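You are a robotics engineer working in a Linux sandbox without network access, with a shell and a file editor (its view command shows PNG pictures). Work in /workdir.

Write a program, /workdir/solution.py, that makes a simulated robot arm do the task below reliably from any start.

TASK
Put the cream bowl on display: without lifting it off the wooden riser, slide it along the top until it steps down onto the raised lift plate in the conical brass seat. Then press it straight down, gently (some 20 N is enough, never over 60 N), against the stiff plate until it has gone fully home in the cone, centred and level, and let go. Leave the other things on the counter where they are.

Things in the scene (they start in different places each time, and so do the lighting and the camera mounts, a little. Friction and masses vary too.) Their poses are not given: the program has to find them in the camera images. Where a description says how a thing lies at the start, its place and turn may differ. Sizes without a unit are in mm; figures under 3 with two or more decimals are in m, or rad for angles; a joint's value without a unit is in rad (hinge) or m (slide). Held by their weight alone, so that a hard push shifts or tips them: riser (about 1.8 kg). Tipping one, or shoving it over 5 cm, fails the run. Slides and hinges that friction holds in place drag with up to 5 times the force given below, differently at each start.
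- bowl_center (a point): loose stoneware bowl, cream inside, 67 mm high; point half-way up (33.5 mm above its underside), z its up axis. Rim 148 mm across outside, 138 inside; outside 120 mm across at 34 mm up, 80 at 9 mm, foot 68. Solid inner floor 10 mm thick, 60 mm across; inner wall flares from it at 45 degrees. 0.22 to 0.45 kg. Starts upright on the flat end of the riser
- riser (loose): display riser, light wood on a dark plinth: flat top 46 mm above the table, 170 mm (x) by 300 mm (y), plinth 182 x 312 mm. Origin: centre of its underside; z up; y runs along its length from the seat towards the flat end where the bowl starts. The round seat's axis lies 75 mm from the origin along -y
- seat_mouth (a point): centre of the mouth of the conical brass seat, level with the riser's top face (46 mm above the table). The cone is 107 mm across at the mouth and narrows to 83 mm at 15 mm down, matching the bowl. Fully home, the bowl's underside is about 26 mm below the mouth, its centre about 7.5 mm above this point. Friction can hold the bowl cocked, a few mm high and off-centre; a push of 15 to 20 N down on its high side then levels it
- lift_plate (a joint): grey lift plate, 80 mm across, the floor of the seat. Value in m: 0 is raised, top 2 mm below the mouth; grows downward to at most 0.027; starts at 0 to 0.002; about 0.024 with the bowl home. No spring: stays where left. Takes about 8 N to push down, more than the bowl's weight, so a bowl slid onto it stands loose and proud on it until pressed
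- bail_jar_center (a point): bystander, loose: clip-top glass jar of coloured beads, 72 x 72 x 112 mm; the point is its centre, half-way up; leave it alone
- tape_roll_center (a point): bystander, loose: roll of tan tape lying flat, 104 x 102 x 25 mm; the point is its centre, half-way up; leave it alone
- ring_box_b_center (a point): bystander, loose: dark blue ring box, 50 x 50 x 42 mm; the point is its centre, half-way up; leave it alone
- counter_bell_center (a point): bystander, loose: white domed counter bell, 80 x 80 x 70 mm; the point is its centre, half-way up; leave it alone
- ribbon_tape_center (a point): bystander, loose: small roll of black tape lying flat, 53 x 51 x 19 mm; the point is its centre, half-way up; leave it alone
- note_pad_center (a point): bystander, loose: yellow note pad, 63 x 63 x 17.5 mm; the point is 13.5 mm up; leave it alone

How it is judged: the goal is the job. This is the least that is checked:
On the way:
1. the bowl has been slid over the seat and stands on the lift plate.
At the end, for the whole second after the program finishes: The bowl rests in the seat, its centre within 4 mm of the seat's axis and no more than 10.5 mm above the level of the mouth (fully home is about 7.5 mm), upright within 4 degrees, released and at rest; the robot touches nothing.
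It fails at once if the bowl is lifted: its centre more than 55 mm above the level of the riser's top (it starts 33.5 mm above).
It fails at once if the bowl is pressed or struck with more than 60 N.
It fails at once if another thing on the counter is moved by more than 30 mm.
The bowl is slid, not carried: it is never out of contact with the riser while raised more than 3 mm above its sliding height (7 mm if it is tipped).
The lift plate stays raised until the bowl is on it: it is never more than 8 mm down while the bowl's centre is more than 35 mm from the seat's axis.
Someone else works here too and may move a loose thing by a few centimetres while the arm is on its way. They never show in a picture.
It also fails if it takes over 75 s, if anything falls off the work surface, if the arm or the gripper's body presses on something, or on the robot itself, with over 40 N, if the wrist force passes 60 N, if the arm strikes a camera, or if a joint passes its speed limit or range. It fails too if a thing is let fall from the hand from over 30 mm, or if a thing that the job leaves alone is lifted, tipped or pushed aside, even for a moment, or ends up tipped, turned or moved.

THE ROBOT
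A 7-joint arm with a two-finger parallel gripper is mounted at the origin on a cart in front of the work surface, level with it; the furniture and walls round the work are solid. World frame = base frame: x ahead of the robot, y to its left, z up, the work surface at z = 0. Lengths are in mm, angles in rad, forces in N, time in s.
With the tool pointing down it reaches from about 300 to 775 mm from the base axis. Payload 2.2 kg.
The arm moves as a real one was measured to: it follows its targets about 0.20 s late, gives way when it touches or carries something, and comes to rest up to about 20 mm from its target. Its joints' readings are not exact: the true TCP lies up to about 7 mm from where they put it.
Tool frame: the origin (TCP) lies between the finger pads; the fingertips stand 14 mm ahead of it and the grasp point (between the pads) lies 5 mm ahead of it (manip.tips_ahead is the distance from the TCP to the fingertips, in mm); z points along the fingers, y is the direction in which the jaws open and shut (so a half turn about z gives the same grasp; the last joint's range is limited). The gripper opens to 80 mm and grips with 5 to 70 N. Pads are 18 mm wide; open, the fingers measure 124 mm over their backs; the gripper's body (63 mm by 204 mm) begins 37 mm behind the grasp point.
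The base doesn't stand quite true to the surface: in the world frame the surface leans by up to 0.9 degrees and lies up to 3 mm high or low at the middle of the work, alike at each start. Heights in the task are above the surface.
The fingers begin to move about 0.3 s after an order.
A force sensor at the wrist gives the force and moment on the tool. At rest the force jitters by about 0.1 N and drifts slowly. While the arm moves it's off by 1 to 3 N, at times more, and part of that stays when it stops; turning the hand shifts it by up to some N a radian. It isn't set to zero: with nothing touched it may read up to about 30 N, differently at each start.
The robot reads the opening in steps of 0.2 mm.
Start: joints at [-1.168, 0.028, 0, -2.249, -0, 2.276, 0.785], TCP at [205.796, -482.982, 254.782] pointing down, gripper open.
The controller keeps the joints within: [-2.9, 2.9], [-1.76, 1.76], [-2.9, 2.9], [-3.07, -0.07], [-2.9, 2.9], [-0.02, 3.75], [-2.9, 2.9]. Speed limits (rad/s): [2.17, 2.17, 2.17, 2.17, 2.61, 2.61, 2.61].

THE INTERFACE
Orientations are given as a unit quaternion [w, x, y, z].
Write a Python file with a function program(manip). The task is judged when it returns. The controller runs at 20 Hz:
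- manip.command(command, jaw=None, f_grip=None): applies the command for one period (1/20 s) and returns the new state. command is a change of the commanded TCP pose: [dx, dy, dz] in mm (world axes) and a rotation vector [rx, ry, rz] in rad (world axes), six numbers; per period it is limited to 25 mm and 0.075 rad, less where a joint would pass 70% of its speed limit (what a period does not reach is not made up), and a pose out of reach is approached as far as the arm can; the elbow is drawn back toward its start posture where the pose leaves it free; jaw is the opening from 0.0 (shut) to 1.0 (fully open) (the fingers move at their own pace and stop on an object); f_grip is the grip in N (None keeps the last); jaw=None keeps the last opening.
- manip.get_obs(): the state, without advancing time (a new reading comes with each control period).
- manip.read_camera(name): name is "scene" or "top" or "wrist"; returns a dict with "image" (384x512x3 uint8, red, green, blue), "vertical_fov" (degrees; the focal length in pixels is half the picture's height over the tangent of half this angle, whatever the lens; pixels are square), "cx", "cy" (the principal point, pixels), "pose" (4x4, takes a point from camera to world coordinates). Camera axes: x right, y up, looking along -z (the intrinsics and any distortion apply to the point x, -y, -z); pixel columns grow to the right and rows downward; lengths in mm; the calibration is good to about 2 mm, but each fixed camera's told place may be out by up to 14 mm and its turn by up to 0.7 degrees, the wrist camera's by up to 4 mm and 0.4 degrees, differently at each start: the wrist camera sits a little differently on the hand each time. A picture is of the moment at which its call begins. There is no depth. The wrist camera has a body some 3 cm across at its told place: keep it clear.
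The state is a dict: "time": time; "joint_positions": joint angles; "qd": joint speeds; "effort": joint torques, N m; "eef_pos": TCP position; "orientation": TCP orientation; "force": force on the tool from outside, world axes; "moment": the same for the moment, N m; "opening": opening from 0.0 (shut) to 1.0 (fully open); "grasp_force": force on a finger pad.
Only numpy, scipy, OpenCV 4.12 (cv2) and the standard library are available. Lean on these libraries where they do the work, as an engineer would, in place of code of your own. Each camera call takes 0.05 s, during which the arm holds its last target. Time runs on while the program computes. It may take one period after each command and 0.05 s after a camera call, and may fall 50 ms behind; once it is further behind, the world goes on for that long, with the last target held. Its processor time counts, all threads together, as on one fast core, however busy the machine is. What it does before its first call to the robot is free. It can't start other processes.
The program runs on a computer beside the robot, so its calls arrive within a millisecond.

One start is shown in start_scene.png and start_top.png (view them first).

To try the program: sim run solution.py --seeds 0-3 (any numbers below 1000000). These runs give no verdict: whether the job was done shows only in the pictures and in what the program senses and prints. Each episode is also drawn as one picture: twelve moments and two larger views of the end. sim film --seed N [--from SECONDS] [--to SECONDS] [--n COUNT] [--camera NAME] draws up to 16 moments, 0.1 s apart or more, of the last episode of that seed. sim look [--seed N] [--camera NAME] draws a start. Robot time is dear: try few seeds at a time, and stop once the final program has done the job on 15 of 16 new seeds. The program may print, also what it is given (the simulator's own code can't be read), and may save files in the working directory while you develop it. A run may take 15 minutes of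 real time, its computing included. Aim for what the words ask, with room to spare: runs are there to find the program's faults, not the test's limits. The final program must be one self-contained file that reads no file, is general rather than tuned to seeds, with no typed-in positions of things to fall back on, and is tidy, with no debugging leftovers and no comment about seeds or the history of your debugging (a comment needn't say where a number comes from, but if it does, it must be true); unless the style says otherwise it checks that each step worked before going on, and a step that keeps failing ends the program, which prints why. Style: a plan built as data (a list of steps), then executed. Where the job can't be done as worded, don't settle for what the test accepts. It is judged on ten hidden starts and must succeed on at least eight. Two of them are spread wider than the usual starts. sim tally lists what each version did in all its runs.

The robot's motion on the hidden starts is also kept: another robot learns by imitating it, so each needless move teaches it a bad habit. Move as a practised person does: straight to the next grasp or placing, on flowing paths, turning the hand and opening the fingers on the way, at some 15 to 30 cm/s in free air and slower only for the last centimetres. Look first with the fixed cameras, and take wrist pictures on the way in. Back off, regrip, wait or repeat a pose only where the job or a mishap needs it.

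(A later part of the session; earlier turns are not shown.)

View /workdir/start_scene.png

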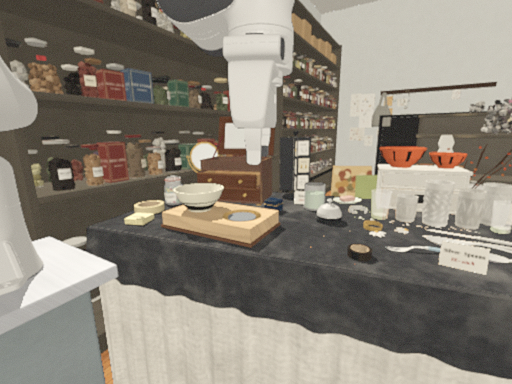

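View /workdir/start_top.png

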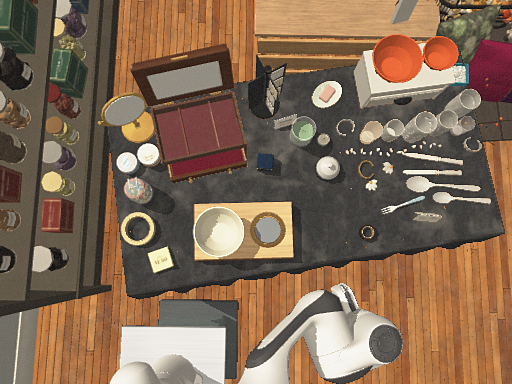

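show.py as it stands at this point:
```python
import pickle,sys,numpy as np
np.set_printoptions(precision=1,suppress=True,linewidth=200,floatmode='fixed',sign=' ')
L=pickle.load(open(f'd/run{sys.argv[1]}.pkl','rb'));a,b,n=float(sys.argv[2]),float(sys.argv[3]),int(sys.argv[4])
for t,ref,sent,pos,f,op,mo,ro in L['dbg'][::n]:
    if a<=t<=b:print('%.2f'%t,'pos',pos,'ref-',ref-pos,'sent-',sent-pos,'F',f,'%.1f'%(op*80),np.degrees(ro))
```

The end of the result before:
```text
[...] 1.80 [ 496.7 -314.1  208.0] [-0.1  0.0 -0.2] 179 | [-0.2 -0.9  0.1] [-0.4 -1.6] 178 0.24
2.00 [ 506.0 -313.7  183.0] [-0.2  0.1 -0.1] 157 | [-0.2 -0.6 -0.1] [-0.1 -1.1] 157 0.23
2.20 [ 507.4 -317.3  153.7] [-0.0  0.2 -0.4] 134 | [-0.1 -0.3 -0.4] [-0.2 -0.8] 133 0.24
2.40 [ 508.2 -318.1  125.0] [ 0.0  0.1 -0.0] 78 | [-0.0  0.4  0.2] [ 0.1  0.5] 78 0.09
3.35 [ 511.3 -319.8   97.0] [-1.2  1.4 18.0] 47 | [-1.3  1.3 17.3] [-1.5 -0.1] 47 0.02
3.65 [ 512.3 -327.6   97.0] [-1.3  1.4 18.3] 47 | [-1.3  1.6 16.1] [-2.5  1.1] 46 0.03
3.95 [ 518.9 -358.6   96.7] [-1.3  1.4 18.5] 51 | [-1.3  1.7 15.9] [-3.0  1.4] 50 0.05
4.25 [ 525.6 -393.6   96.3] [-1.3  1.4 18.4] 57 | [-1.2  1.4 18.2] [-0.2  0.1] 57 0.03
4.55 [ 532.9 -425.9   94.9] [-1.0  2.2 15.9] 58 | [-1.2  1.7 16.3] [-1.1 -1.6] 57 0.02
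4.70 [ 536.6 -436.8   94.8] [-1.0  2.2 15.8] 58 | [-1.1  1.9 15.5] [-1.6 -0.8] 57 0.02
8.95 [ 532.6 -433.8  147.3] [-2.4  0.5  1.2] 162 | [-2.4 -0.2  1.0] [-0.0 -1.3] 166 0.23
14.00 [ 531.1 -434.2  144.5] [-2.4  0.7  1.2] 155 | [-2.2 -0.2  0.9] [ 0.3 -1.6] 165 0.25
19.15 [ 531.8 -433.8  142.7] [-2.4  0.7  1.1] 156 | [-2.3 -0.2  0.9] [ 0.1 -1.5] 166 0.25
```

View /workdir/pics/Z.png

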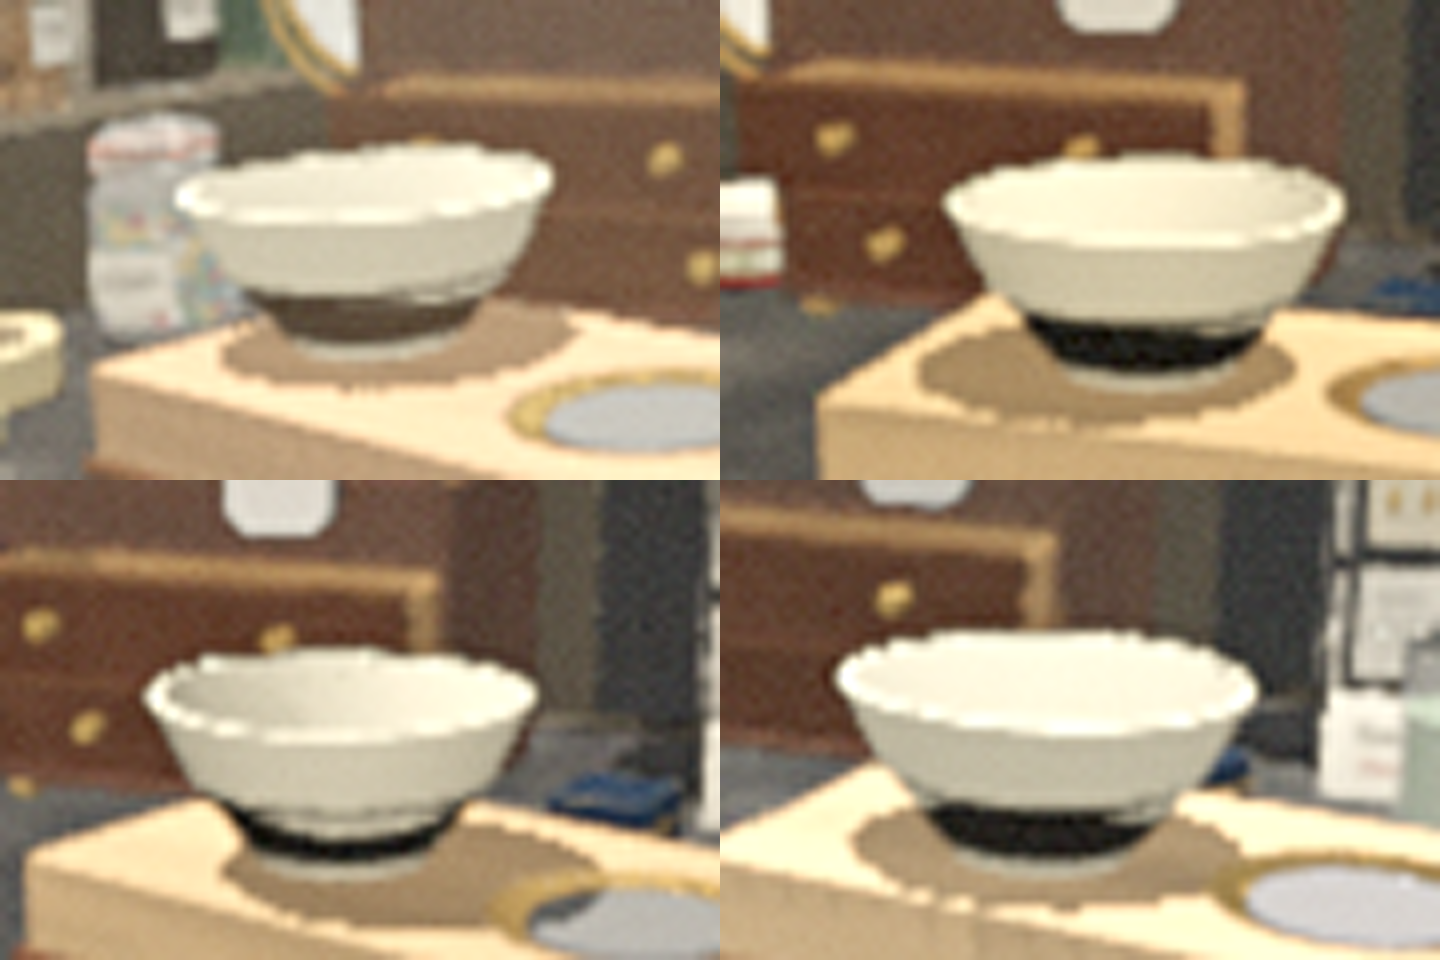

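```bash
cd /workdir; cat > mo.py <<'E'
import pickle,sys,numpy as np
from scipy.spatial.transform import Rotation as R
np.set_printoptions(precision=1,suppress=True,linewidth=200,floatmode='fixed',sign=' ')
for seed in sys.argv[1:]:
    L=pickle.load(open(f'd/run{seed}.pkl','rb'))['log'];print(seed)
    k=next(i for i,o in enumerate(L) if o['eef_pos'][2]<108);f0=np.mean([o['force'] for o in L[k-1:k+2]],0);m0=np.mean([o['moment'] for o in L[k-1:k+2]],0)
    up=0
    for o in L[k::3]:
        if o['eef_pos'][2]>112:break
        r=R.from_quat(o['orientation'],scalar_first=True);f=r.inv().apply(o['force']-f0);m=r.inv().apply(o['moment']-m0)*1000
        print('%.2f'%o['time'],o['eef_pos'],'F',f,'M',m,'cop',np.array([-m[1],m[0]])/f[2] if abs(f[2])>2 else '')
E
python3 mo.py 0 1 2 3
```

```text
0
3.15 [ 486.0 -112.3  107.6] F [ 0.0  0.2  0.4] M [ 1.4 -8.8  3.0] cop 
3.30 [ 487.9 -112.8  102.4] F [-0.1  0.2 -0.4] M [10.4 -3.7 -0.2] cop 
3.45 [ 488.6 -113.4   97.8] F [-1.0 -0.3 -2.3] M [  31.0 -102.1    5.4] cop [-44.2 -13.4]
3.60 [ 489.0 -113.5   97.1] F [-4.1 -0.8 -7.4] M [ 133.3 -723.7    6.9] cop [-98.0 -18.1]
3.80 [ 489.4 -113.9   97.1] F [-2.6 -2.4 -5.9] M [ 574.3 -484.4  -20.0] cop [-82.5 -97.8]
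3.95 [ 489.0 -119.5   97.3] F [-0.4 -2.9 -1.4] M [661.8 -17.8  -6.9] cop 
4.15 [ 485.7 -138.3   97.1] F [ 0.1 -2.3 -2.0] M [769.3 -15.6   0.8] cop [  -7.6 -376.5]
4.35 [ 481.6 -163.7   96.9] F [ 0.0 -0.9 -2.1] M [595.9 -14.9   3.1] cop [  -7.2 -286.7]
4.50 [ 478.7 -181.3   96.7] F [ 0.0 -2.3 -2.7] M [526.6 -23.6  -7.1] cop [  -8.6 -193.1]
4.70 [ 475.0 -205.1   96.6] F [-0.3 -1.6 -3.8] M [501.2 -44.2  -2.4] cop [ -11.6 -131.9]
4.85 [ 472.7 -221.6   96.5] F [ 0.2 -1.7 -2.8] M [589.9 -24.6  -1.8] cop [  -8.7 -207.4]
5.05 [ 468.6 -243.4   96.2] F [ 0.1 -2.1 -2.8] M [748.1   0.4  -1.9] cop [   0.1 -266.0]
5.25 [ 463.6 -264.8   95.0] F [-0.2 -0.4 -3.9] M [313.6 -51.9  -9.6] cop [-13.3 -80.2]
5.40 [ 462.2 -274.3   94.9] F [-0.6 -2.2 -3.0] M [325.3 -44.5  -5.3] cop [ -14.9 -108.7]
5.60 [ 461.9 -277.6   95.0] F [-0.3 -1.8 -3.5] M [345.0 -62.9  -1.8] cop [-17.9 -98.1]
5.75 [ 461.7 -277.6   94.9] F [-0.0 -1.9 -4.0] M [309.5 -23.4   1.6] cop [ -5.9 -77.7]
5.95 [ 461.6 -277.7   94.9] F [ 0.2 -2.0 -4.5] M [300.8  -3.2 -12.3] cop [ -0.7 -67.1]
6.15 [ 461.5 -277.7   94.9] F [ 0.3 -2.2 -4.7] M [331.5  25.1 -12.7] cop [  5.3 -70.7]
6.30 [ 461.4 -277.8   94.9] F [ 0.2 -2.1 -4.7] M [333.7  62.0 -13.3] cop [ 13.2 -70.9]
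6.50 [ 461.0 -277.8   95.0] F [ 0.6 -2.3 -3.8] M [326.6 140.3 -30.0] cop [ 36.6 -85.2]
6.65 [ 460.8 -277.8   95.1] F [ 0.8 -1.9 -3.2] M [283.3 167.4 -16.7] cop [ 52.9 -89.5]
6.85 [ 460.7 -277.7   95.1] F [ 0.9 -1.8 -3.2] M [241.6 156.2 -22.4] cop [ 48.8 -75.4]
7.05 [ 460.6 -277.7   95.1] F [ 0.6 -1.6 -3.0] M [239.2 131.6 -30.3] cop [ 43.6 -79.3]
7.20 [ 460.5 -277.7   95.1] F [ 0.2 -1.9 -2.9] M [231.9  66.1 -14.4] cop [ 22.6 -79.4]
7.40 [ 459.9 -277.4   95.0] F [ 0.5 -1.4 -3.2] M [176.0  95.1 -24.3] cop [ 30.1 -55.7]
7.55 [ 459.0 -277.0   95.0] F [ 0.8 -1.3 -3.0] M [118.9 125.0 -27.9] cop [ 41.1 -39.1]
7.75 [ 458.4 -276.7   95.2] F [ 1.4 -0.9 -2.4] M [ 12.2 287.1 -45.1] cop [117.3  -5.0]
7.95 [ 458.1 -276.6   95.1] F [ 2.3 -0.7 -2.5] M [-25.2 418.9 -50.7] cop [ 165.0    9.9]
8.10 [ 457.9 -276.6   95.1] F [ 2.5 -0.8 -2.9] M [-51.5 433.3 -30.1] cop [ 149.7   17.8]
8.30 [ 457.0 -276.4   95.1] F [ 2.4 -0.2 -2.8] M [-82.7 425.3 -33.8] cop [ 154.3   30.0]
8.50 [ 455.9 -276.0   95.1] F [ 2.3 -0.0 -3.0] M [-168.3  435.1  -43.5] cop [ 146.7   56.8]
8.65 [ 455.6 -275.9   94.9] F [ 2.2  0.4 -4.1] M [-164.9  430.0  -42.8] cop [ 105.0   40.3]
8.80 [ 455.8 -275.8   94.7] F [ 1.8 -0.3 -5.9] M [-129.3  322.3  -33.5] cop [ 55.1  22.1]
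8.95 [ 456.0 -275.6   94.4] F [ 0.9 -0.4 -7.6] M [-118.7  212.7  -27.7] cop [ 28.1  15.7]
9.10 [ 456.0 -275.5   93.8] F [ 1.0 -0.3 -8.0] M [-156.4  217.0  -29.0] cop [ 27.1  19.5]
9.25 [ 456.0 -275.5   91.4] F [ 1.2 -0.2 -8.6] M [-157.1  227.5  -33.6] cop [ 26.6  18.3]
9.40 [ 455.9 -275.3   87.4] F [ 1.7 -0.0 -8.5] M [-195.5  348.3  -37.9] cop [ 41.0  23.0]
9.55 [ 455.7 -275.2   83.0] F [ 2.6  0.2 -7.9] M [-263.0  477.1  -46.7] cop [ 60.1  33.1]
9.70 [ 455.7 -275.1   78.8] F [ 2.7  0.5 -8.1] M [-279.1  518.7  -46.7] cop [ 63.7  34.3]
9.85 [ 455.8 -275.2   74.5] F [ 2.2  0.0 -8.8] M [-215.7  399.0  -49.3] cop [ 45.5  24.6]
10.00 [ 456.6 -274.8   72.0] F [  0.2  -0.8 -12.5] M [-330.5  -28.9  -29.0] cop [-2.3 26.4]
10.15 [ 456.6 -274.7   71.8] F [ -0.8  -1.5 -14.8] M [-265.5 -222.8  -10.5] cop [-15.0  17.9]
10.30 [ 456.7 -274.5   71.3] F [ -1.3  -1.6 -16.9] M [-260.6 -374.3  -25.7] cop [-22.1  15.4]
10.45 [ 456.8 -274.0   70.6] F [ -1.7  -2.5 -17.1] M [-183.8 -412.5  -48.4] cop [-24.2  10.8]
10.60 [ 456.8 -273.6   70.1] F [ -2.0  -2.5 -18.9] M [-176.0 -542.9  -49.0] cop [-28.7   9.3]
10.75 [ 456.9 -273.6   70.1] F [ -2.2  -2.2 -18.7] M [-196.2 -493.0  -65.5] cop [-26.4  10.5]
10.90 [ 456.9 -273.6   70.0] F [ -1.8  -2.0 -18.6] M [-248.5 -461.2  -90.0] cop [-24.8  13.3]
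11.05 [ 457.0 -273.6   70.3] F [ -1.3  -1.7 -13.3] M [-150.3 -361.0 -121.4] cop [-27.2  11.3]
11.20 [ 457.1 -273.6   70.7] F [-0.3 -1.0 -7.1] M [-110.1  -74.0 -132.5] cop [-10.5  15.6]
11.35 [ 456.6 -273.4   71.3] F [ 1.2  0.3  0.3] M [-126.3  347.6  -36.7] cop 
11.50 [ 454.7 -273.2   77.3] F [-0.4  0.0  2.1] M [ 21.0 -29.6  -5.9] cop [ 14.3  10.2]
11.65 [ 454.8 -274.5   96.7] F [ 0.2  0.1 -0.9] M [ 1.6 -3.2  0.5] cop 
1
2.85 [ 526.5 -262.8  106.7] F [ 0.3  0.2  0.0] M [ 9.1  7.5  5.5] cop 
3.00 [ 527.4 -263.6  101.8] F [-0.6  0.1 -0.3] M [ -1.0 -11.7   8.0] cop 
3.15 [ 527.9 -264.7   99.1] F [ 0.4  0.2 -1.0] M [-14.4   4.3   7.3] cop 
3.30 [ 528.0 -265.5   97.3] F [-0.5 -0.3 -3.1] M [ 82.1 -75.4  19.6] cop [-24.7 -26.9]
3.45 [ 528.1 -265.6   97.0] F [-1.0 -1.4 -5.0] M [ 221.1 -249.0   25.8] cop [-49.6 -44.0]
3.65 [ 528.3 -265.9   97.0] F [-0.2 -2.4 -3.4] M [491.9 -95.4   1.3] cop [ -27.8 -143.4]
3.80 [ 529.8 -272.0   97.1] F [ 0.6 -2.1 -2.2] M [550.9 -14.4  -4.6] cop [  -6.6 -254.4]
4.00 [ 535.1 -290.8   97.1] F [-0.2 -2.3 -2.4] M [577.9 -14.4   4.6] cop [  -6.1 -244.2]
4.20 [ 541.2 -314.5   96.9] F [-0.2 -0.8 -3.7] M [548.8 -15.7  11.5] cop [  -4.2 -146.8]
4.35 [ 545.4 -331.4   96.8] F [ 0.3 -1.5 -3.2] M [419.9 -17.0  -7.5] cop [  -5.4 -133.2]
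4.55 [ 551.3 -355.0   96.6] F [ 1.0 -1.5 -4.0] M [523.3 -25.5   0.7] cop [  -6.3 -129.4]
4.70 [ 555.5 -371.0   95.8] F [ 0.4  0.8  0.4] M [ 21.4 -11.1   0.7] cop 
4.90 [ 560.6 -387.1   94.4] F [-0.3 -1.0 -2.9] M [161.2 -66.0   5.1] cop [-22.5 -54.9]
5.10 [ 564.0 -392.3   94.3] F [-0.5 -1.7 -3.9] M [ 221.1 -175.1   15.3] cop [-45.3 -57.2]
5.25 [ 564.7 -393.0   93.9] F [-1.2 -2.5 -7.1] M [ 349.2 -290.3    9.2] cop [-41.0 -49.4]
5.40 [ 564.6 -393.0   93.7] F [-1.2 -2.3 -9.3] M [ 307.3 -309.7   18.6] cop [-33.4 -33.1]
5.55 [ 564.3 -393.0   93.1] F [-0.2 -1.4 -9.9] M [  59.7 -152.4    1.3] cop [-15.3  -6.0]
5.70 [ 564.0 -393.0   91.1] F [ 0.2 -0.4 -9.7] M [-177.8   38.4   -5.8] cop [  3.9  18.3]
5.85 [ 564.0 -392.9   88.0] F [ 0.3 -0.2 -9.9] M [-238.2   44.3   -0.5] cop [  4.5  24.0]
6.00 [ 564.1 -392.9   83.7] F [ -0.7   0.2 -10.3] M [-256.1    9.6   -7.8] cop [  0.9  24.9]
6.15 [ 564.1 -392.8   79.1] F [ 0.4 -0.3 -9.9] M [-255.1   10.6   -4.9] cop [  1.1  25.9]
6.30 [ 563.7 -392.8   76.7] F [ -2.8  -3.5 -15.5] M [ 262.8 -661.8  -19.5] cop [-42.7 -17.0]
6.45 [ 563.7 -392.8   76.6] F [ -2.7  -3.4 -15.4] M [ 266.6 -614.0  -26.3] cop [-39.8 -17.3]
6.60 [ 563.7 -392.7   76.5] F [ -2.8  -3.9 -17.1] M [ 291.9 -698.2  -21.0] cop [-40.9 -17.1]
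6.75 [ 563.6 -392.7   76.1] F [ -4.1  -5.4 -21.3] M [ 483.6 -980.7   -1.2] cop [-46.1 -22.7]
6.90 [ 563.5 -392.5   75.8] F [ -3.8  -4.8 -21.4] M [ 352.1 -916.0  -11.3] cop [-42.7 -16.4]
7.05 [ 563.2 -391.9   75.1] F [ -2.2  -3.3 -20.2] M [ 129.0 -644.8  -48.8] cop [-31.9  -6.4]
7.20 [ 562.6 -390.9   73.8] F [ -2.1  -2.8 -19.5] M [  -8.1 -474.6  -73.8] cop [-24.4   0.4]
7.35 [ 561.9 -389.8   72.2] F [ -1.9  -2.2 -19.1] M [ -86.4 -378.6  -84.4] cop [-19.8   4.5]
7.50 [ 561.2 -388.7   70.7] F [ -1.2  -2.3 -19.2] M [-109.7 -301.9  -86.5] cop [-15.7   5.7]
7.65 [ 560.7 -387.9   69.6] F [ -0.6  -1.4 -18.6] M [-223.7 -205.3  -93.6] cop [-11.1  12.1]
7.80 [ 560.6 -387.8   69.4] F [ -0.6  -1.3 -19.9] M [-281.5 -198.2 -114.2] cop [-10.0  14.2]
7.95 [ 560.5 -387.6   69.3] F [ -0.0  -0.6 -19.0] M [-342.4 -127.0 -116.9] cop [-6.7 18.0]
8.10 [ 560.5 -387.6   69.6] F [  0.9   1.0 -14.0] M [-556.2  123.3  -96.4] cop [  8.8  39.6]
8.25 [ 560.5 -387.6   69.9] F [ 1.5  1.9 -8.6] M [-628.7  284.9  -65.2] cop [ 33.1  73.0]
8.40 [ 560.3 -387.4   70.3] F [ 1.7  2.1 -4.1] M [-552.7  265.2  -35.7] cop [  64.3  134.1]
8.55 [ 558.6 -387.1   72.7] F [ 0.8  1.2  2.0] M [-315.4  180.8   12.8] cop [ -90.0 -157.0]
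8.70 [ 557.1 -387.0   84.6] F [ 0.1  1.1  1.3] M [-149.5   18.1   -6.7] cop 
8.85 [ 557.3 -386.9  108.8] F [ 0.2  1.0 -0.3] M [-11.2  -5.7  -1.1] cop 
2
2.75 [ 517.6 -271.6  105.5] F [ 0.4 -0.4  0.2] M [-4.1  6.1  1.0] cop 
2.90 [ 518.6 -272.0  100.7] F [-0.3 -0.2 -0.2] M [ 6.3  8.7  9.8] cop 
3.05 [ 519.4 -272.1   98.6] F [-0.2 -0.4 -2.6] M [100.5 -52.8  16.5] cop [-20.3 -38.6]
3.20 [ 520.0 -272.0   97.8] F [-0.3 -0.6 -3.3] M [106.6 -85.2  15.3] cop [-26.1 -32.7]
3.35 [ 520.1 -272.3   97.4] F [-0.6 -1.2 -5.3] M [ 247.0 -220.7   15.0] cop [-41.3 -46.2]
3.55 [ 520.1 -273.0   97.3] F [ 0.6 -2.0 -4.3] M [ 381.6   39.2    3.4] cop [  9.1 -88.4]
3.70 [ 519.8 -280.0   97.3] F [ 0.1 -1.6 -3.2] M [404.5 -10.3   8.0] cop [  -3.2 -126.9]
3.90 [ 520.2 -298.8   97.1] F [-0.1 -2.5 -3.5] M [575.0 -23.3   0.6] cop [  -6.6 -163.7]
4.10 [ 519.4 -324.4   97.1] F [ 0.3 -0.5 -2.6] M [292.2 -19.9  -0.9] cop [  -7.7 -113.2]
4.25 [ 518.7 -342.4   97.0] F [ 0.4 -1.8 -2.9] M [413.0 -27.1  -2.9] cop [  -9.3 -141.4]
4.45 [ 518.4 -365.8   96.7] F [ 0.0 -2.2 -3.4] M [484.1 -49.3  12.0] cop [ -14.5 -142.3]
4.60 [ 518.3 -382.1   95.8] F [-0.0 -1.2 -2.5] M [243.8 -82.2  35.2] cop [-32.3 -95.8]
4.80 [ 519.6 -397.7   95.5] F [ 0.2 -1.3 -2.9] M [187.7 -65.6   8.8] cop [-22.5 -64.5]
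5.00 [ 521.0 -402.1   95.5] F [-0.8 -1.4 -3.5] M [ 200.9 -203.3   25.4] cop [-57.8 -57.1]
5.15 [ 521.3 -402.3   95.2] F [-1.6 -1.8 -6.8] M [ 239.6 -383.2   32.8] cop [-56.3 -35.2]
5.30 [ 521.2 -402.3   95.0] F [-1.5 -1.9 -8.4] M [ 182.5 -339.2   29.2] cop [-40.3 -21.7]
5.45 [ 520.7 -402.2   93.7] F [-0.3 -0.9 -8.8] M [-32.0 -71.4  12.6] cop [-8.2  3.7]
5.60 [ 520.6 -402.2   91.1] F [ 0.2 -0.8 -9.0] M [-200.7   63.8    3.1] cop [  7.0  22.2]
5.75 [ 520.6 -402.2   87.5] F [ 0.4  0.1 -9.2] M [-195.6   37.2   13.4] cop [  4.0  21.2]
5.90 [ 520.7 -402.1   83.0] F [ 0.1  0.0 -9.3] M [-236.6    2.7    8.5] cop [  0.3  25.4]
6.05 [ 520.7 -402.0   78.3] F [-0.6 -0.5 -9.5] M [-232.1  -14.3   10.2] cop [-1.5 24.4]
6.20 [ 520.5 -402.0   73.8] F [ -1.9  -0.9 -12.0] M [ -64.2 -521.6  -22.1] cop [-43.4   5.3]
6.35 [ 520.0 -402.0   72.9] F [ -1.9  -1.2 -13.6] M [ 184.8 -461.5  -37.9] cop [-34.0 -13.6]
6.50 [ 519.9 -402.1   72.6] F [ -3.3  -1.3 -14.8] M [ 284.2 -716.5  -40.1] cop [-48.3 -19.2]
6.65 [ 519.3 -402.3   71.6] F [ -4.5  -2.0 -16.2] M [ 419.0 -941.8  -51.1] cop [-58.0 -25.8]
6.80 [ 519.2 -402.4   71.2] F [ -5.4  -3.5 -20.3] M [  632.8 -1210.1   -49.3] cop [-59.6 -31.2]
6.95 [ 519.2 -402.3   71.1] F [ -5.6  -3.6 -21.8] M [  638.7 -1239.6   -31.1] cop [-56.9 -29.3]
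7.10 [ 519.0 -402.1   71.1] F [ -3.2  -1.5 -17.3] M [ 267.9 -667.5  -22.5] cop [-38.7 -15.5]
7.25 [ 518.7 -402.0   71.2] F [ -1.0   0.4 -10.4] M [-200.3 -131.5  -45.4] cop [-12.6  19.2]
7.40 [ 518.4 -401.8   71.4] F [ 0.5  1.3 -5.1] M [-392.0  141.7  -30.8] cop [ 27.6  76.4]
7.55 [ 518.0 -401.5   72.3] F [ 0.0  0.8  0.5] M [-141.8  -28.2    2.9] cop 
7.70 [ 518.1 -400.9   81.6] F [ 0.1 -0.2  0.9] M [ 26.2 -34.9   5.3] cop 
7.85 [ 519.4 -401.4  103.9] F [-0.9  1.2  0.0] M [ 12.8 -12.5   6.8] cop 
3
2.65 [ 509.8 -318.1  106.3] F [ 0.2 -0.1 -0.0] M [ 3.1 -2.4  2.6] cop 
2.80 [ 510.4 -318.6  102.0] F [-0.1  0.7 -0.6] M [ 3.2  0.0  3.8] cop 
2.95 [ 510.5 -319.1   98.6] F [-0.3 -0.2 -1.6] M [50.7 -8.7  9.5] cop 
3.10 [ 510.9 -319.4   97.5] F [-0.5 -0.3 -2.6] M [ 81.1 -24.5   7.5] cop [ -9.4 -31.2]
3.25 [ 511.3 -319.6   97.1] F [-0.5 -1.1 -4.6] M [ 217.4 -126.7   15.3] cop [-27.3 -46.9]
3.45 [ 511.3 -320.1   96.9] F [-0.3 -1.2 -4.7] M [ 260.3   12.9    6.3] cop [  2.8 -55.6]
3.60 [ 511.8 -324.1   97.0] F [-0.4 -2.0 -3.0] M [309.1  23.6  -3.6] cop [   7.8 -101.7]
3.80 [ 515.3 -342.3   96.7] F [ 0.2 -1.9 -4.0] M [264.0 -24.2  -0.5] cop [ -6.0 -65.5]
3.95 [ 518.9 -358.6   96.7] F [ 0.3 -1.2 -3.5] M [258.9  -2.7 -13.4] cop [ -0.8 -74.4]
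4.15 [ 523.4 -381.7   96.6] F [ 0.3 -0.8 -2.2] M [279.0 -14.4  -8.6] cop [  -6.7 -129.2]
4.35 [ 528.0 -405.5   95.9] F [-0.6  0.3 -3.0] M [323.4 -23.7   7.7] cop [  -8.0 -108.7]
4.50 [ 531.5 -420.9   95.0] F [-0.7 -1.4 -3.9] M [230.2 -41.0   5.1] cop [-10.7 -59.8]
4.70 [ 536.6 -436.8   94.8] F [-0.3 -1.1 -5.1] M [185.7 -65.8   0.3] cop [-12.9 -36.4]
4.90 [ 539.6 -441.6   94.6] F [-1.4 -2.0 -6.7] M [ 273.3 -215.8   10.5] cop [-32.0 -40.6]
5.05 [ 540.4 -442.2   94.4] F [-1.5 -2.0 -8.6] M [ 306.9 -288.6   25.0] cop [-33.5 -35.6]
5.20 [ 540.3 -442.2   94.1] F [-1.3 -1.9 -9.8] M [ 248.0 -250.2   23.3] cop [-25.6 -25.3]
5.35 [ 539.9 -442.2   92.6] F [  0.1  -0.9 -10.1] M [-56.3 -31.5   7.2] cop [-3.1  5.6]
5.50 [ 539.8 -442.2   89.7] F [  0.0  -0.1 -10.1] M [-164.5   56.4    5.1] cop [  5.6  16.3]
5.65 [ 539.9 -442.1   86.0] F [  0.4  -0.1 -10.7] M [-222.6   19.8    1.6] cop [  1.8  20.8]
5.80 [ 540.0 -442.1   81.6] F [ -0.1   0.0 -10.4] M [-218.7  -24.7   17.0] cop [-2.4 21.1]
5.95 [ 539.7 -442.2   78.6] F [ -3.5  -3.8 -15.6] M [ 448.6 -732.6   -4.4] cop [-46.8 -28.7]
6.10 [ 539.8 -442.1   78.6] F [ -3.6  -3.9 -16.6] M [ 434.5 -728.2   -9.8] cop [-43.8 -26.2]
6.25 [ 539.7 -442.1   78.4] F [ -4.3  -4.4 -19.1] M [ 478.1 -826.6   -3.8] cop [-43.4 -25.1]
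6.40 [ 539.5 -442.0   77.8] F [ -5.2  -6.3 -23.3] M [  734.2 -1129.5   -12.4] cop [-48.5 -31.6]
6.55 [ 539.3 -441.6   77.2] F [ -5.0  -5.7 -23.5] M [  607.6 -1030.6   -11.7] cop [-43.8 -25.8]
6.70 [ 538.5 -440.4   75.6] F [ -4.2  -5.1 -22.8] M [ 437.0 -841.3  -50.6] cop [-36.9 -19.1]
6.85 [ 537.3 -438.6   73.1] F [ -3.8  -4.1 -21.3] M [ 281.2 -720.1  -47.8] cop [-33.8 -13.2]
7.00 [ 536.2 -437.3   71.2] F [ -2.9  -2.9 -22.2] M [ 127.0 -596.9  -80.3] cop [-26.9  -5.7]
7.15 [ 535.8 -437.1   70.7] F [ -2.0  -1.8 -21.9] M [ -30.7 -412.2 -104.4] cop [-18.8   1.4]
7.30 [ 535.6 -436.9   70.5] F [ -1.7  -1.2 -22.2] M [-125.5 -342.8 -111.3] cop [-15.4   5.7]
7.45 [ 535.4 -436.8   70.3] F [ -1.5  -0.9 -23.1] M [-199.8 -262.1 -132.8] cop [-11.4   8.7]
7.60 [ 535.4 -436.8   70.3] F [ -1.2  -0.1 -21.5] M [-304.4 -178.3 -129.5] cop [-8.3 14.2]
7.75 [ 535.3 -436.7   70.6] F [ -0.1   1.1 -15.6] M [-428.2    8.4  -77.3] cop [  0.5  27.4]
7.90 [ 535.1 -436.7   70.8] F [  0.5   1.9 -10.8] M [-557.8  166.1  -57.8] cop [ 15.4  51.6]
8.05 [ 534.6 -436.5   71.1] F [ 1.4  3.2 -5.6] M [-727.9  309.2  -15.7] cop [  55.0  129.5]
8.20 [ 533.4 -436.2   72.6] F [ 0.4  2.8 -0.2] M [-439.1  199.0   35.2] cop 
8.35 [ 530.7 -434.1   81.9] F [ 0.1  0.3 -0.0] M [ 11.0 -28.8   2.9] cop 
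8.50 [ 531.5 -433.5  103.7] F [ 0.1  0.4 -0.8] M [-8.6  5.3  0.2] cop
```

```bash
cd /workdir; python3 show.py 1 2.3 5.4 2;echo; python3 show.py 3 3.2 5.1 2; echo; python3 show.py 2 3.2 5.2 2
```

```text
2.35 pos [ 523.1 -260.9  163.1] ref- [  2.4  -3.2 -27.8] sent- [ 10.1  -5.7 -31.6] F [ 1.8  7.1  1.1] 79.9 [ 0.9  0.3 -1.3]
2.50 pos [ 524.1 -262.1  140.4] ref- [  1.5  -1.9 -19.5] sent- [  9.6  -5.0 -24.6] F [ 1.8  7.5 -0.1] 79.9 [ 0.8  0.3 -0.6]
2.65 pos [ 525.0 -262.4  120.9] ref- [ 0.9 -1.5 -7.9] sent- [  9.2  -5.0 -13.9] F [ 1.6  7.2  0.2] 79.9 [ 0.7  0.3 -0.1]
2.75 pos [ 525.7 -262.4  112.2] ref- [ 0.3 -1.4 -2.1] sent- [ 8.7 -5.2 -7.9] F [ 1.5  6.8  0.3] 79.9 [ 0.7  0.3  0.0]
2.85 pos [ 526.5 -262.8  106.7] ref- [-0.5 -0.9 -0.9] sent- [ 7.9 -5.0 -6.8] F [ 0.2  0.2 -0.3] 79.9 [ 0.6  0.2  0.1]
2.95 pos [ 527.2 -263.4  103.2] ref- [-1.2 -0.3 -0.2] sent- [ 7.1 -4.6 -6.1] F [-0.6  0.1 -0.2] 79.9 [ 0.4  0.2  0.2]
3.05 pos [ 527.6 -264.0  100.6] ref- [-1.6  0.2  0.4] sent- [ 6.4 -4.1 -5.4] F [ 0.0 -0.4  0.6] 79.9 [ 0.2  0.1  0.2]
3.15 pos [ 527.9 -264.7   99.1] ref- [-1.9  1.0  0.2] sent- [ 5.8 -3.2 -5.6] F [ 0.3  0.2  0.8] 79.9 [ 0.0  0.0  0.3]
3.25 pos [ 527.9 -265.3   97.7] ref- [-1.9  1.5 -0.2] sent- [ 5.4 -2.5 -6.1] F [ 0.5  0.2  0.7] 79.9 [-0.1  0.0  0.3]
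3.35 pos [ 528.1 -265.5   97.2] ref- [-2.0  1.8 -1.5] sent- [ 4.9 -1.9 -7.3] F [-1.3  0.6  3.7] 79.9 [-0.3  0.0  0.3]
3.45 pos [ 528.1 -265.6   97.0] ref- [ 0.2 -0.8  0.1] sent- [ 5.0 -2.7 -7.1] F [-1.5  1.3  4.8] 79.9 [-0.4  0.1  0.4]
3.60 pos [ 528.3 -265.7   96.9] ref- [ 2.3 -9.1  1.1] sent- [  7.2 -10.9  -6.2] F [-1.0  2.1  4.0] 79.9 [-0.6  0.1  0.5]
3.70 pos [ 528.6 -266.8   97.1] ref- [  4.5 -17.2   1.3] sent- [  9.4 -19.3  -5.9] F [-0.5  2.3  1.1] 79.9 [-0.7  0.1  0.6]
3.80 pos [ 529.8 -272.0   97.1] ref- [  6.1 -22.6   0.3] sent- [ 11.1 -25.3  -6.9] F [-0.1  2.4  1.9] 79.9 [-0.8 -0.1  0.6]
3.95 pos [ 533.7 -285.9   97.0] ref- [  6.4 -24.7  -0.6] sent- [ 11.9 -28.9  -7.8] F [-1.6  1.8  2.1] 79.9 [-1.1 -0.6  0.5]
4.05 pos [ 536.7 -296.3   97.1] ref- [  6.3 -24.9  -1.2] sent- [ 12.1 -30.2  -8.4] F [-0.5  2.8  2.7] 79.9 [-1.1 -0.6  0.4]
4.20 pos [ 541.2 -314.5   96.9] ref- [  6.1 -22.6  -0.8] sent- [ 12.2 -29.4  -8.0] F [-0.6  1.0  3.5] 79.9 [-0.9 -0.6  0.3]
4.30 pos [ 543.9 -325.5   96.9] ref- [  6.2 -22.3  -0.5] sent- [ 12.5 -29.9  -7.7] F [-0.1  2.2  2.2] 79.9 [-0.8 -0.5  0.2]
4.40 pos [ 546.9 -337.6   96.8] ref- [  6.0 -20.9  -0.7] sent- [ 12.6 -29.3  -7.9] F [-0.7  2.0  3.6] 79.9 [-0.7 -0.4  0.2]
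4.55 pos [ 551.3 -355.0   96.6] ref- [  5.6 -18.6  -0.2] sent- [ 12.5 -27.8  -7.4] F [ 0.4  2.0  3.8] 79.9 [-0.5 -0.2  0.1]
4.65 pos [ 554.1 -365.6   96.3] ref- [  4.6 -14.7   0.2] sent- [ 11.8 -24.5  -7.0] F [ 0.3  0.6  2.2] 79.9 [-0.4 -0.1  0.1]
4.80 pos [ 558.0 -380.8   94.3] ref- [ 2.1 -4.6  1.3] sent- [  9.7 -14.9  -5.9] F [-0.6  1.6  4.3] 79.9 [-0.3 -0.0  0.0]
4.90 pos [ 560.6 -387.1   94.4] ref- [-0.1  0.2  1.5] sent- [ 7.6 -9.8 -5.7] F [-0.7  1.1  2.7] 79.9 [-0.3 -0.1  0.0]
5.05 pos [ 563.4 -391.6   94.3] ref- [-3.1  4.6 -1.5] sent- [ 4.4 -5.1 -8.7] F [-1.3  1.3  3.3] 79.9 [-0.2 -0.1  0.0]
5.15 pos [ 564.4 -392.7   94.1] ref- [-4.5  6.1 -4.3] sent- [  3.1  -3.7 -11.5] F [-1.5  1.8  5.9] 79.9 [-0.2 -0.1  0.0]
5.25 pos [ 564.7 -393.0   93.9] ref- [-5.3  7.0 -7.1] sent- [  2.3  -2.7 -14.4] F [-2.0  2.3  6.8] 79.9 [-0.1 -0.1  0.0]
5.35 pos [ 564.6 -393.0   93.8] ref- [ -5.7   7.7 -10.0] sent- [  1.8  -2.0 -17.2] F [-1.9  2.3  8.2] 79.9 [-0.1 -0.2 -0.0]

3.25 pos [ 511.3 -319.6   97.1] ref- [-2.4  1.1 -2.2] sent- [ 3.7 -3.6 -7.9] F [-0.2  1.4  3.9] 79.9 [-0.4  0.1  0.4]
3.35 pos [ 511.3 -319.8   97.0] ref- [ 0.5 -2.4  0.3] sent- [ 4.2 -6.0 -7.6] F [-0.4  1.5  4.6] 79.9 [-0.6  0.1  0.4]
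3.50 pos [ 511.3 -320.5   97.0] ref- [  2.9 -12.8   1.1] sent- [  6.6 -16.4  -6.8] F [ 0.1  1.9  3.1] 79.9 [-0.7  0.2  0.5]
3.60 pos [ 511.8 -324.1   97.0] ref- [  4.7 -19.6   1.0] sent- [  8.5 -23.6  -6.9] F [-0.3  2.3  2.3] 79.9 [-0.8  0.1  0.6]
3.75 pos [ 514.2 -337.3   96.8] ref- [  5.7 -22.6   0.4] sent- [  9.9 -27.7  -7.5] F [ 0.0  1.5  2.8] 79.9 [-1.2 -0.4  0.5]
3.85 pos [ 516.4 -347.3   96.7] ref- [  5.8 -23.3   0.5] sent- [ 10.3 -29.3  -7.4] F [-0.3  1.5  2.3] 79.9 [-1.3 -0.6  0.4]
3.95 pos [ 518.9 -358.6   96.7] ref- [  5.6 -22.8   0.2] sent- [ 10.4 -29.7  -7.7] F [ 0.6  1.7  2.8] 79.9 [-1.3 -0.6  0.3]
4.10 pos [ 522.3 -376.3   96.6] ref- [  5.7 -21.2   0.5] sent- [ 10.9 -29.2  -7.3] F [ 0.0  1.4  3.8] 79.9 [-1.0 -0.5  0.2]
4.20 pos [ 524.5 -387.5   96.5] ref- [  5.8 -20.7   0.4] sent- [ 11.3 -29.4  -7.5] F [ 1.6  1.4  1.7] 79.9 [-0.8 -0.3  0.1]
4.35 pos [ 528.0 -405.5   95.9] ref- [  5.5 -17.8   0.4] sent- [ 11.4 -27.2  -7.5] F [ 0.1 -0.0  2.3] 79.9 [-0.5 -0.1  0.0]
4.45 pos [ 530.3 -415.7   95.4] ref- [  4.7 -14.6   0.6] sent- [ 11.0 -24.5  -7.3] F [-0.1  0.4  1.9] 79.9 [-0.4 -0.1 -0.0]
4.55 pos [ 532.9 -425.9   94.9] ref- [ 2.8 -8.2  0.9] sent- [  9.5 -18.5  -7.0] F [ 0.1  1.8  3.5] 79.9 [-0.3 -0.0 -0.0]
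4.70 pos [ 536.6 -436.8   94.8] ref- [-0.6  0.6  1.5] sent- [ 6.2 -9.6 -6.4] F [ 0.0  1.4  4.4] 79.9 [-0.3 -0.1 -0.0]
4.85 pos [ 539.1 -441.0   94.8] ref- [-3.1  5.5 -3.0] sent- [  3.8  -4.7 -10.9] F [-0.7  2.0  4.0] 79.9 [-0.2 -0.1 -0.0]
4.95 pos [ 540.1 -441.9   94.6] ref- [-4.4  6.9 -5.8] sent- [  2.5  -3.3 -13.7] F [-1.5  1.9  6.6] 79.9 [-0.2 -0.1  0.0]
5.05 pos [ 540.4 -442.2   94.4] ref- [-5.2  7.8 -8.6] sent- [  1.7  -2.4 -16.5] F [-1.3  2.1  7.9] 79.9 [-0.1 -0.2 -0.0]

3.25 pos [ 520.1 -272.1   97.5] ref- [-2.8  0.2 -2.9] sent- [ 4.3 -3.4 -8.7] F [-0.4  1.4  4.5] 79.9 [-0.3  0.0  0.3]
3.35 pos [ 520.1 -272.3   97.4] ref- [-0.1 -0.9  0.1] sent- [ 4.2 -4.1 -8.5] F [-0.3  1.7  5.1] 79.9 [-0.5  0.0  0.4]
3.50 pos [ 520.2 -272.6   97.3] ref- [-0.2 -9.2  1.2] sent- [  4.1 -12.5  -7.4] F [ 0.4  2.1  4.9] 79.9 [-0.6  0.1  0.4]
3.60 pos [ 520.1 -274.2   97.4] ref- [ -0.2 -17.2   1.9] sent- [  4.1 -20.6  -6.7] F [ 0.6  2.5  3.2] 79.9 [-0.7  0.0  0.3]
3.70 pos [ 519.8 -280.0   97.3] ref- [ -0.1 -22.4   2.0] sent- [  4.2 -26.4  -6.7] F [ 0.4  2.1  2.9] 79.9 [-1.0 -0.0 -0.2]
3.85 pos [ 520.0 -293.7   97.1] ref- [ -0.3 -25.2   2.6] sent- [  3.9 -30.7  -6.0] F [-0.3  2.7  4.4] 79.9 [-1.3 -0.3 -0.7]
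3.95 pos [ 520.3 -304.6   97.1] ref- [ -0.7 -25.3   3.0] sent- [  3.5 -31.8  -5.6] F [ 1.0  2.8  2.9] 79.9 [-1.3 -0.5 -0.8]
4.10 pos [ 519.4 -324.4   97.1] ref- [  0.1 -22.0   2.3] sent- [  4.2 -29.9  -6.3] F [ 0.6  1.0  2.3] 79.9 [-1.1 -0.6 -0.8]
4.20 pos [ 518.8 -336.4   97.1] ref- [  0.6 -21.0   2.2] sent- [  4.8 -29.5  -6.5] F [-0.2  2.5  2.9] 79.9 [-1.0 -0.5 -0.7]
4.30 pos [ 518.6 -348.5   97.0] ref- [  0.8 -19.9   2.1] sent- [  5.1 -29.0  -6.5] F [ 0.9  2.2  2.5] 79.9 [-0.8 -0.4 -0.6]
4.45 pos [ 518.4 -365.8   96.7] ref- [  0.8 -18.3   1.9] sent- [  5.3 -27.9  -6.8] F [ 0.3  2.6  3.1] 79.9 [-0.6 -0.3 -0.5]
4.55 pos [ 518.4 -376.5   96.3] ref- [  0.8 -14.2   2.3] sent- [  5.4 -24.3  -6.3] F [ 0.4  1.7  1.8] 79.9 [-0.4 -0.1 -0.4]
4.70 pos [ 518.8 -391.7   95.5] ref- [ 0.3 -4.1  3.8] sent- [  5.1 -14.6  -4.9] F [ 0.3  0.6  3.4] 79.9 [-0.4 -0.1 -0.3]
4.80 pos [ 519.6 -397.7   95.5] ref- [-0.4  0.6  4.0] sent- [ 4.5 -9.5 -4.6] F [ 0.4  1.7  2.6] 79.9 [-0.3 -0.1 -0.2]
4.95 pos [ 520.7 -401.7   95.5] ref- [-1.6  4.6  0.9] sent- [ 3.2 -5.2 -7.7] F [-0.4  1.7  3.1] 79.9 [-0.2 -0.0 -0.1]
5.05 pos [ 521.2 -402.2   95.4] ref- [-2.2  5.7 -1.9] sent- [  2.6  -4.1 -10.6] F [-1.2  2.2  5.4] 79.9 [-0.2 -0.0 -0.1]
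5.15 pos [ 521.3 -402.3   95.2] ref- [-2.7  6.5 -4.8] sent- [  2.2  -3.4 -13.4] F [-1.4  2.2  6.5] 79.9 [-0.1 -0.0 -0.1]
```

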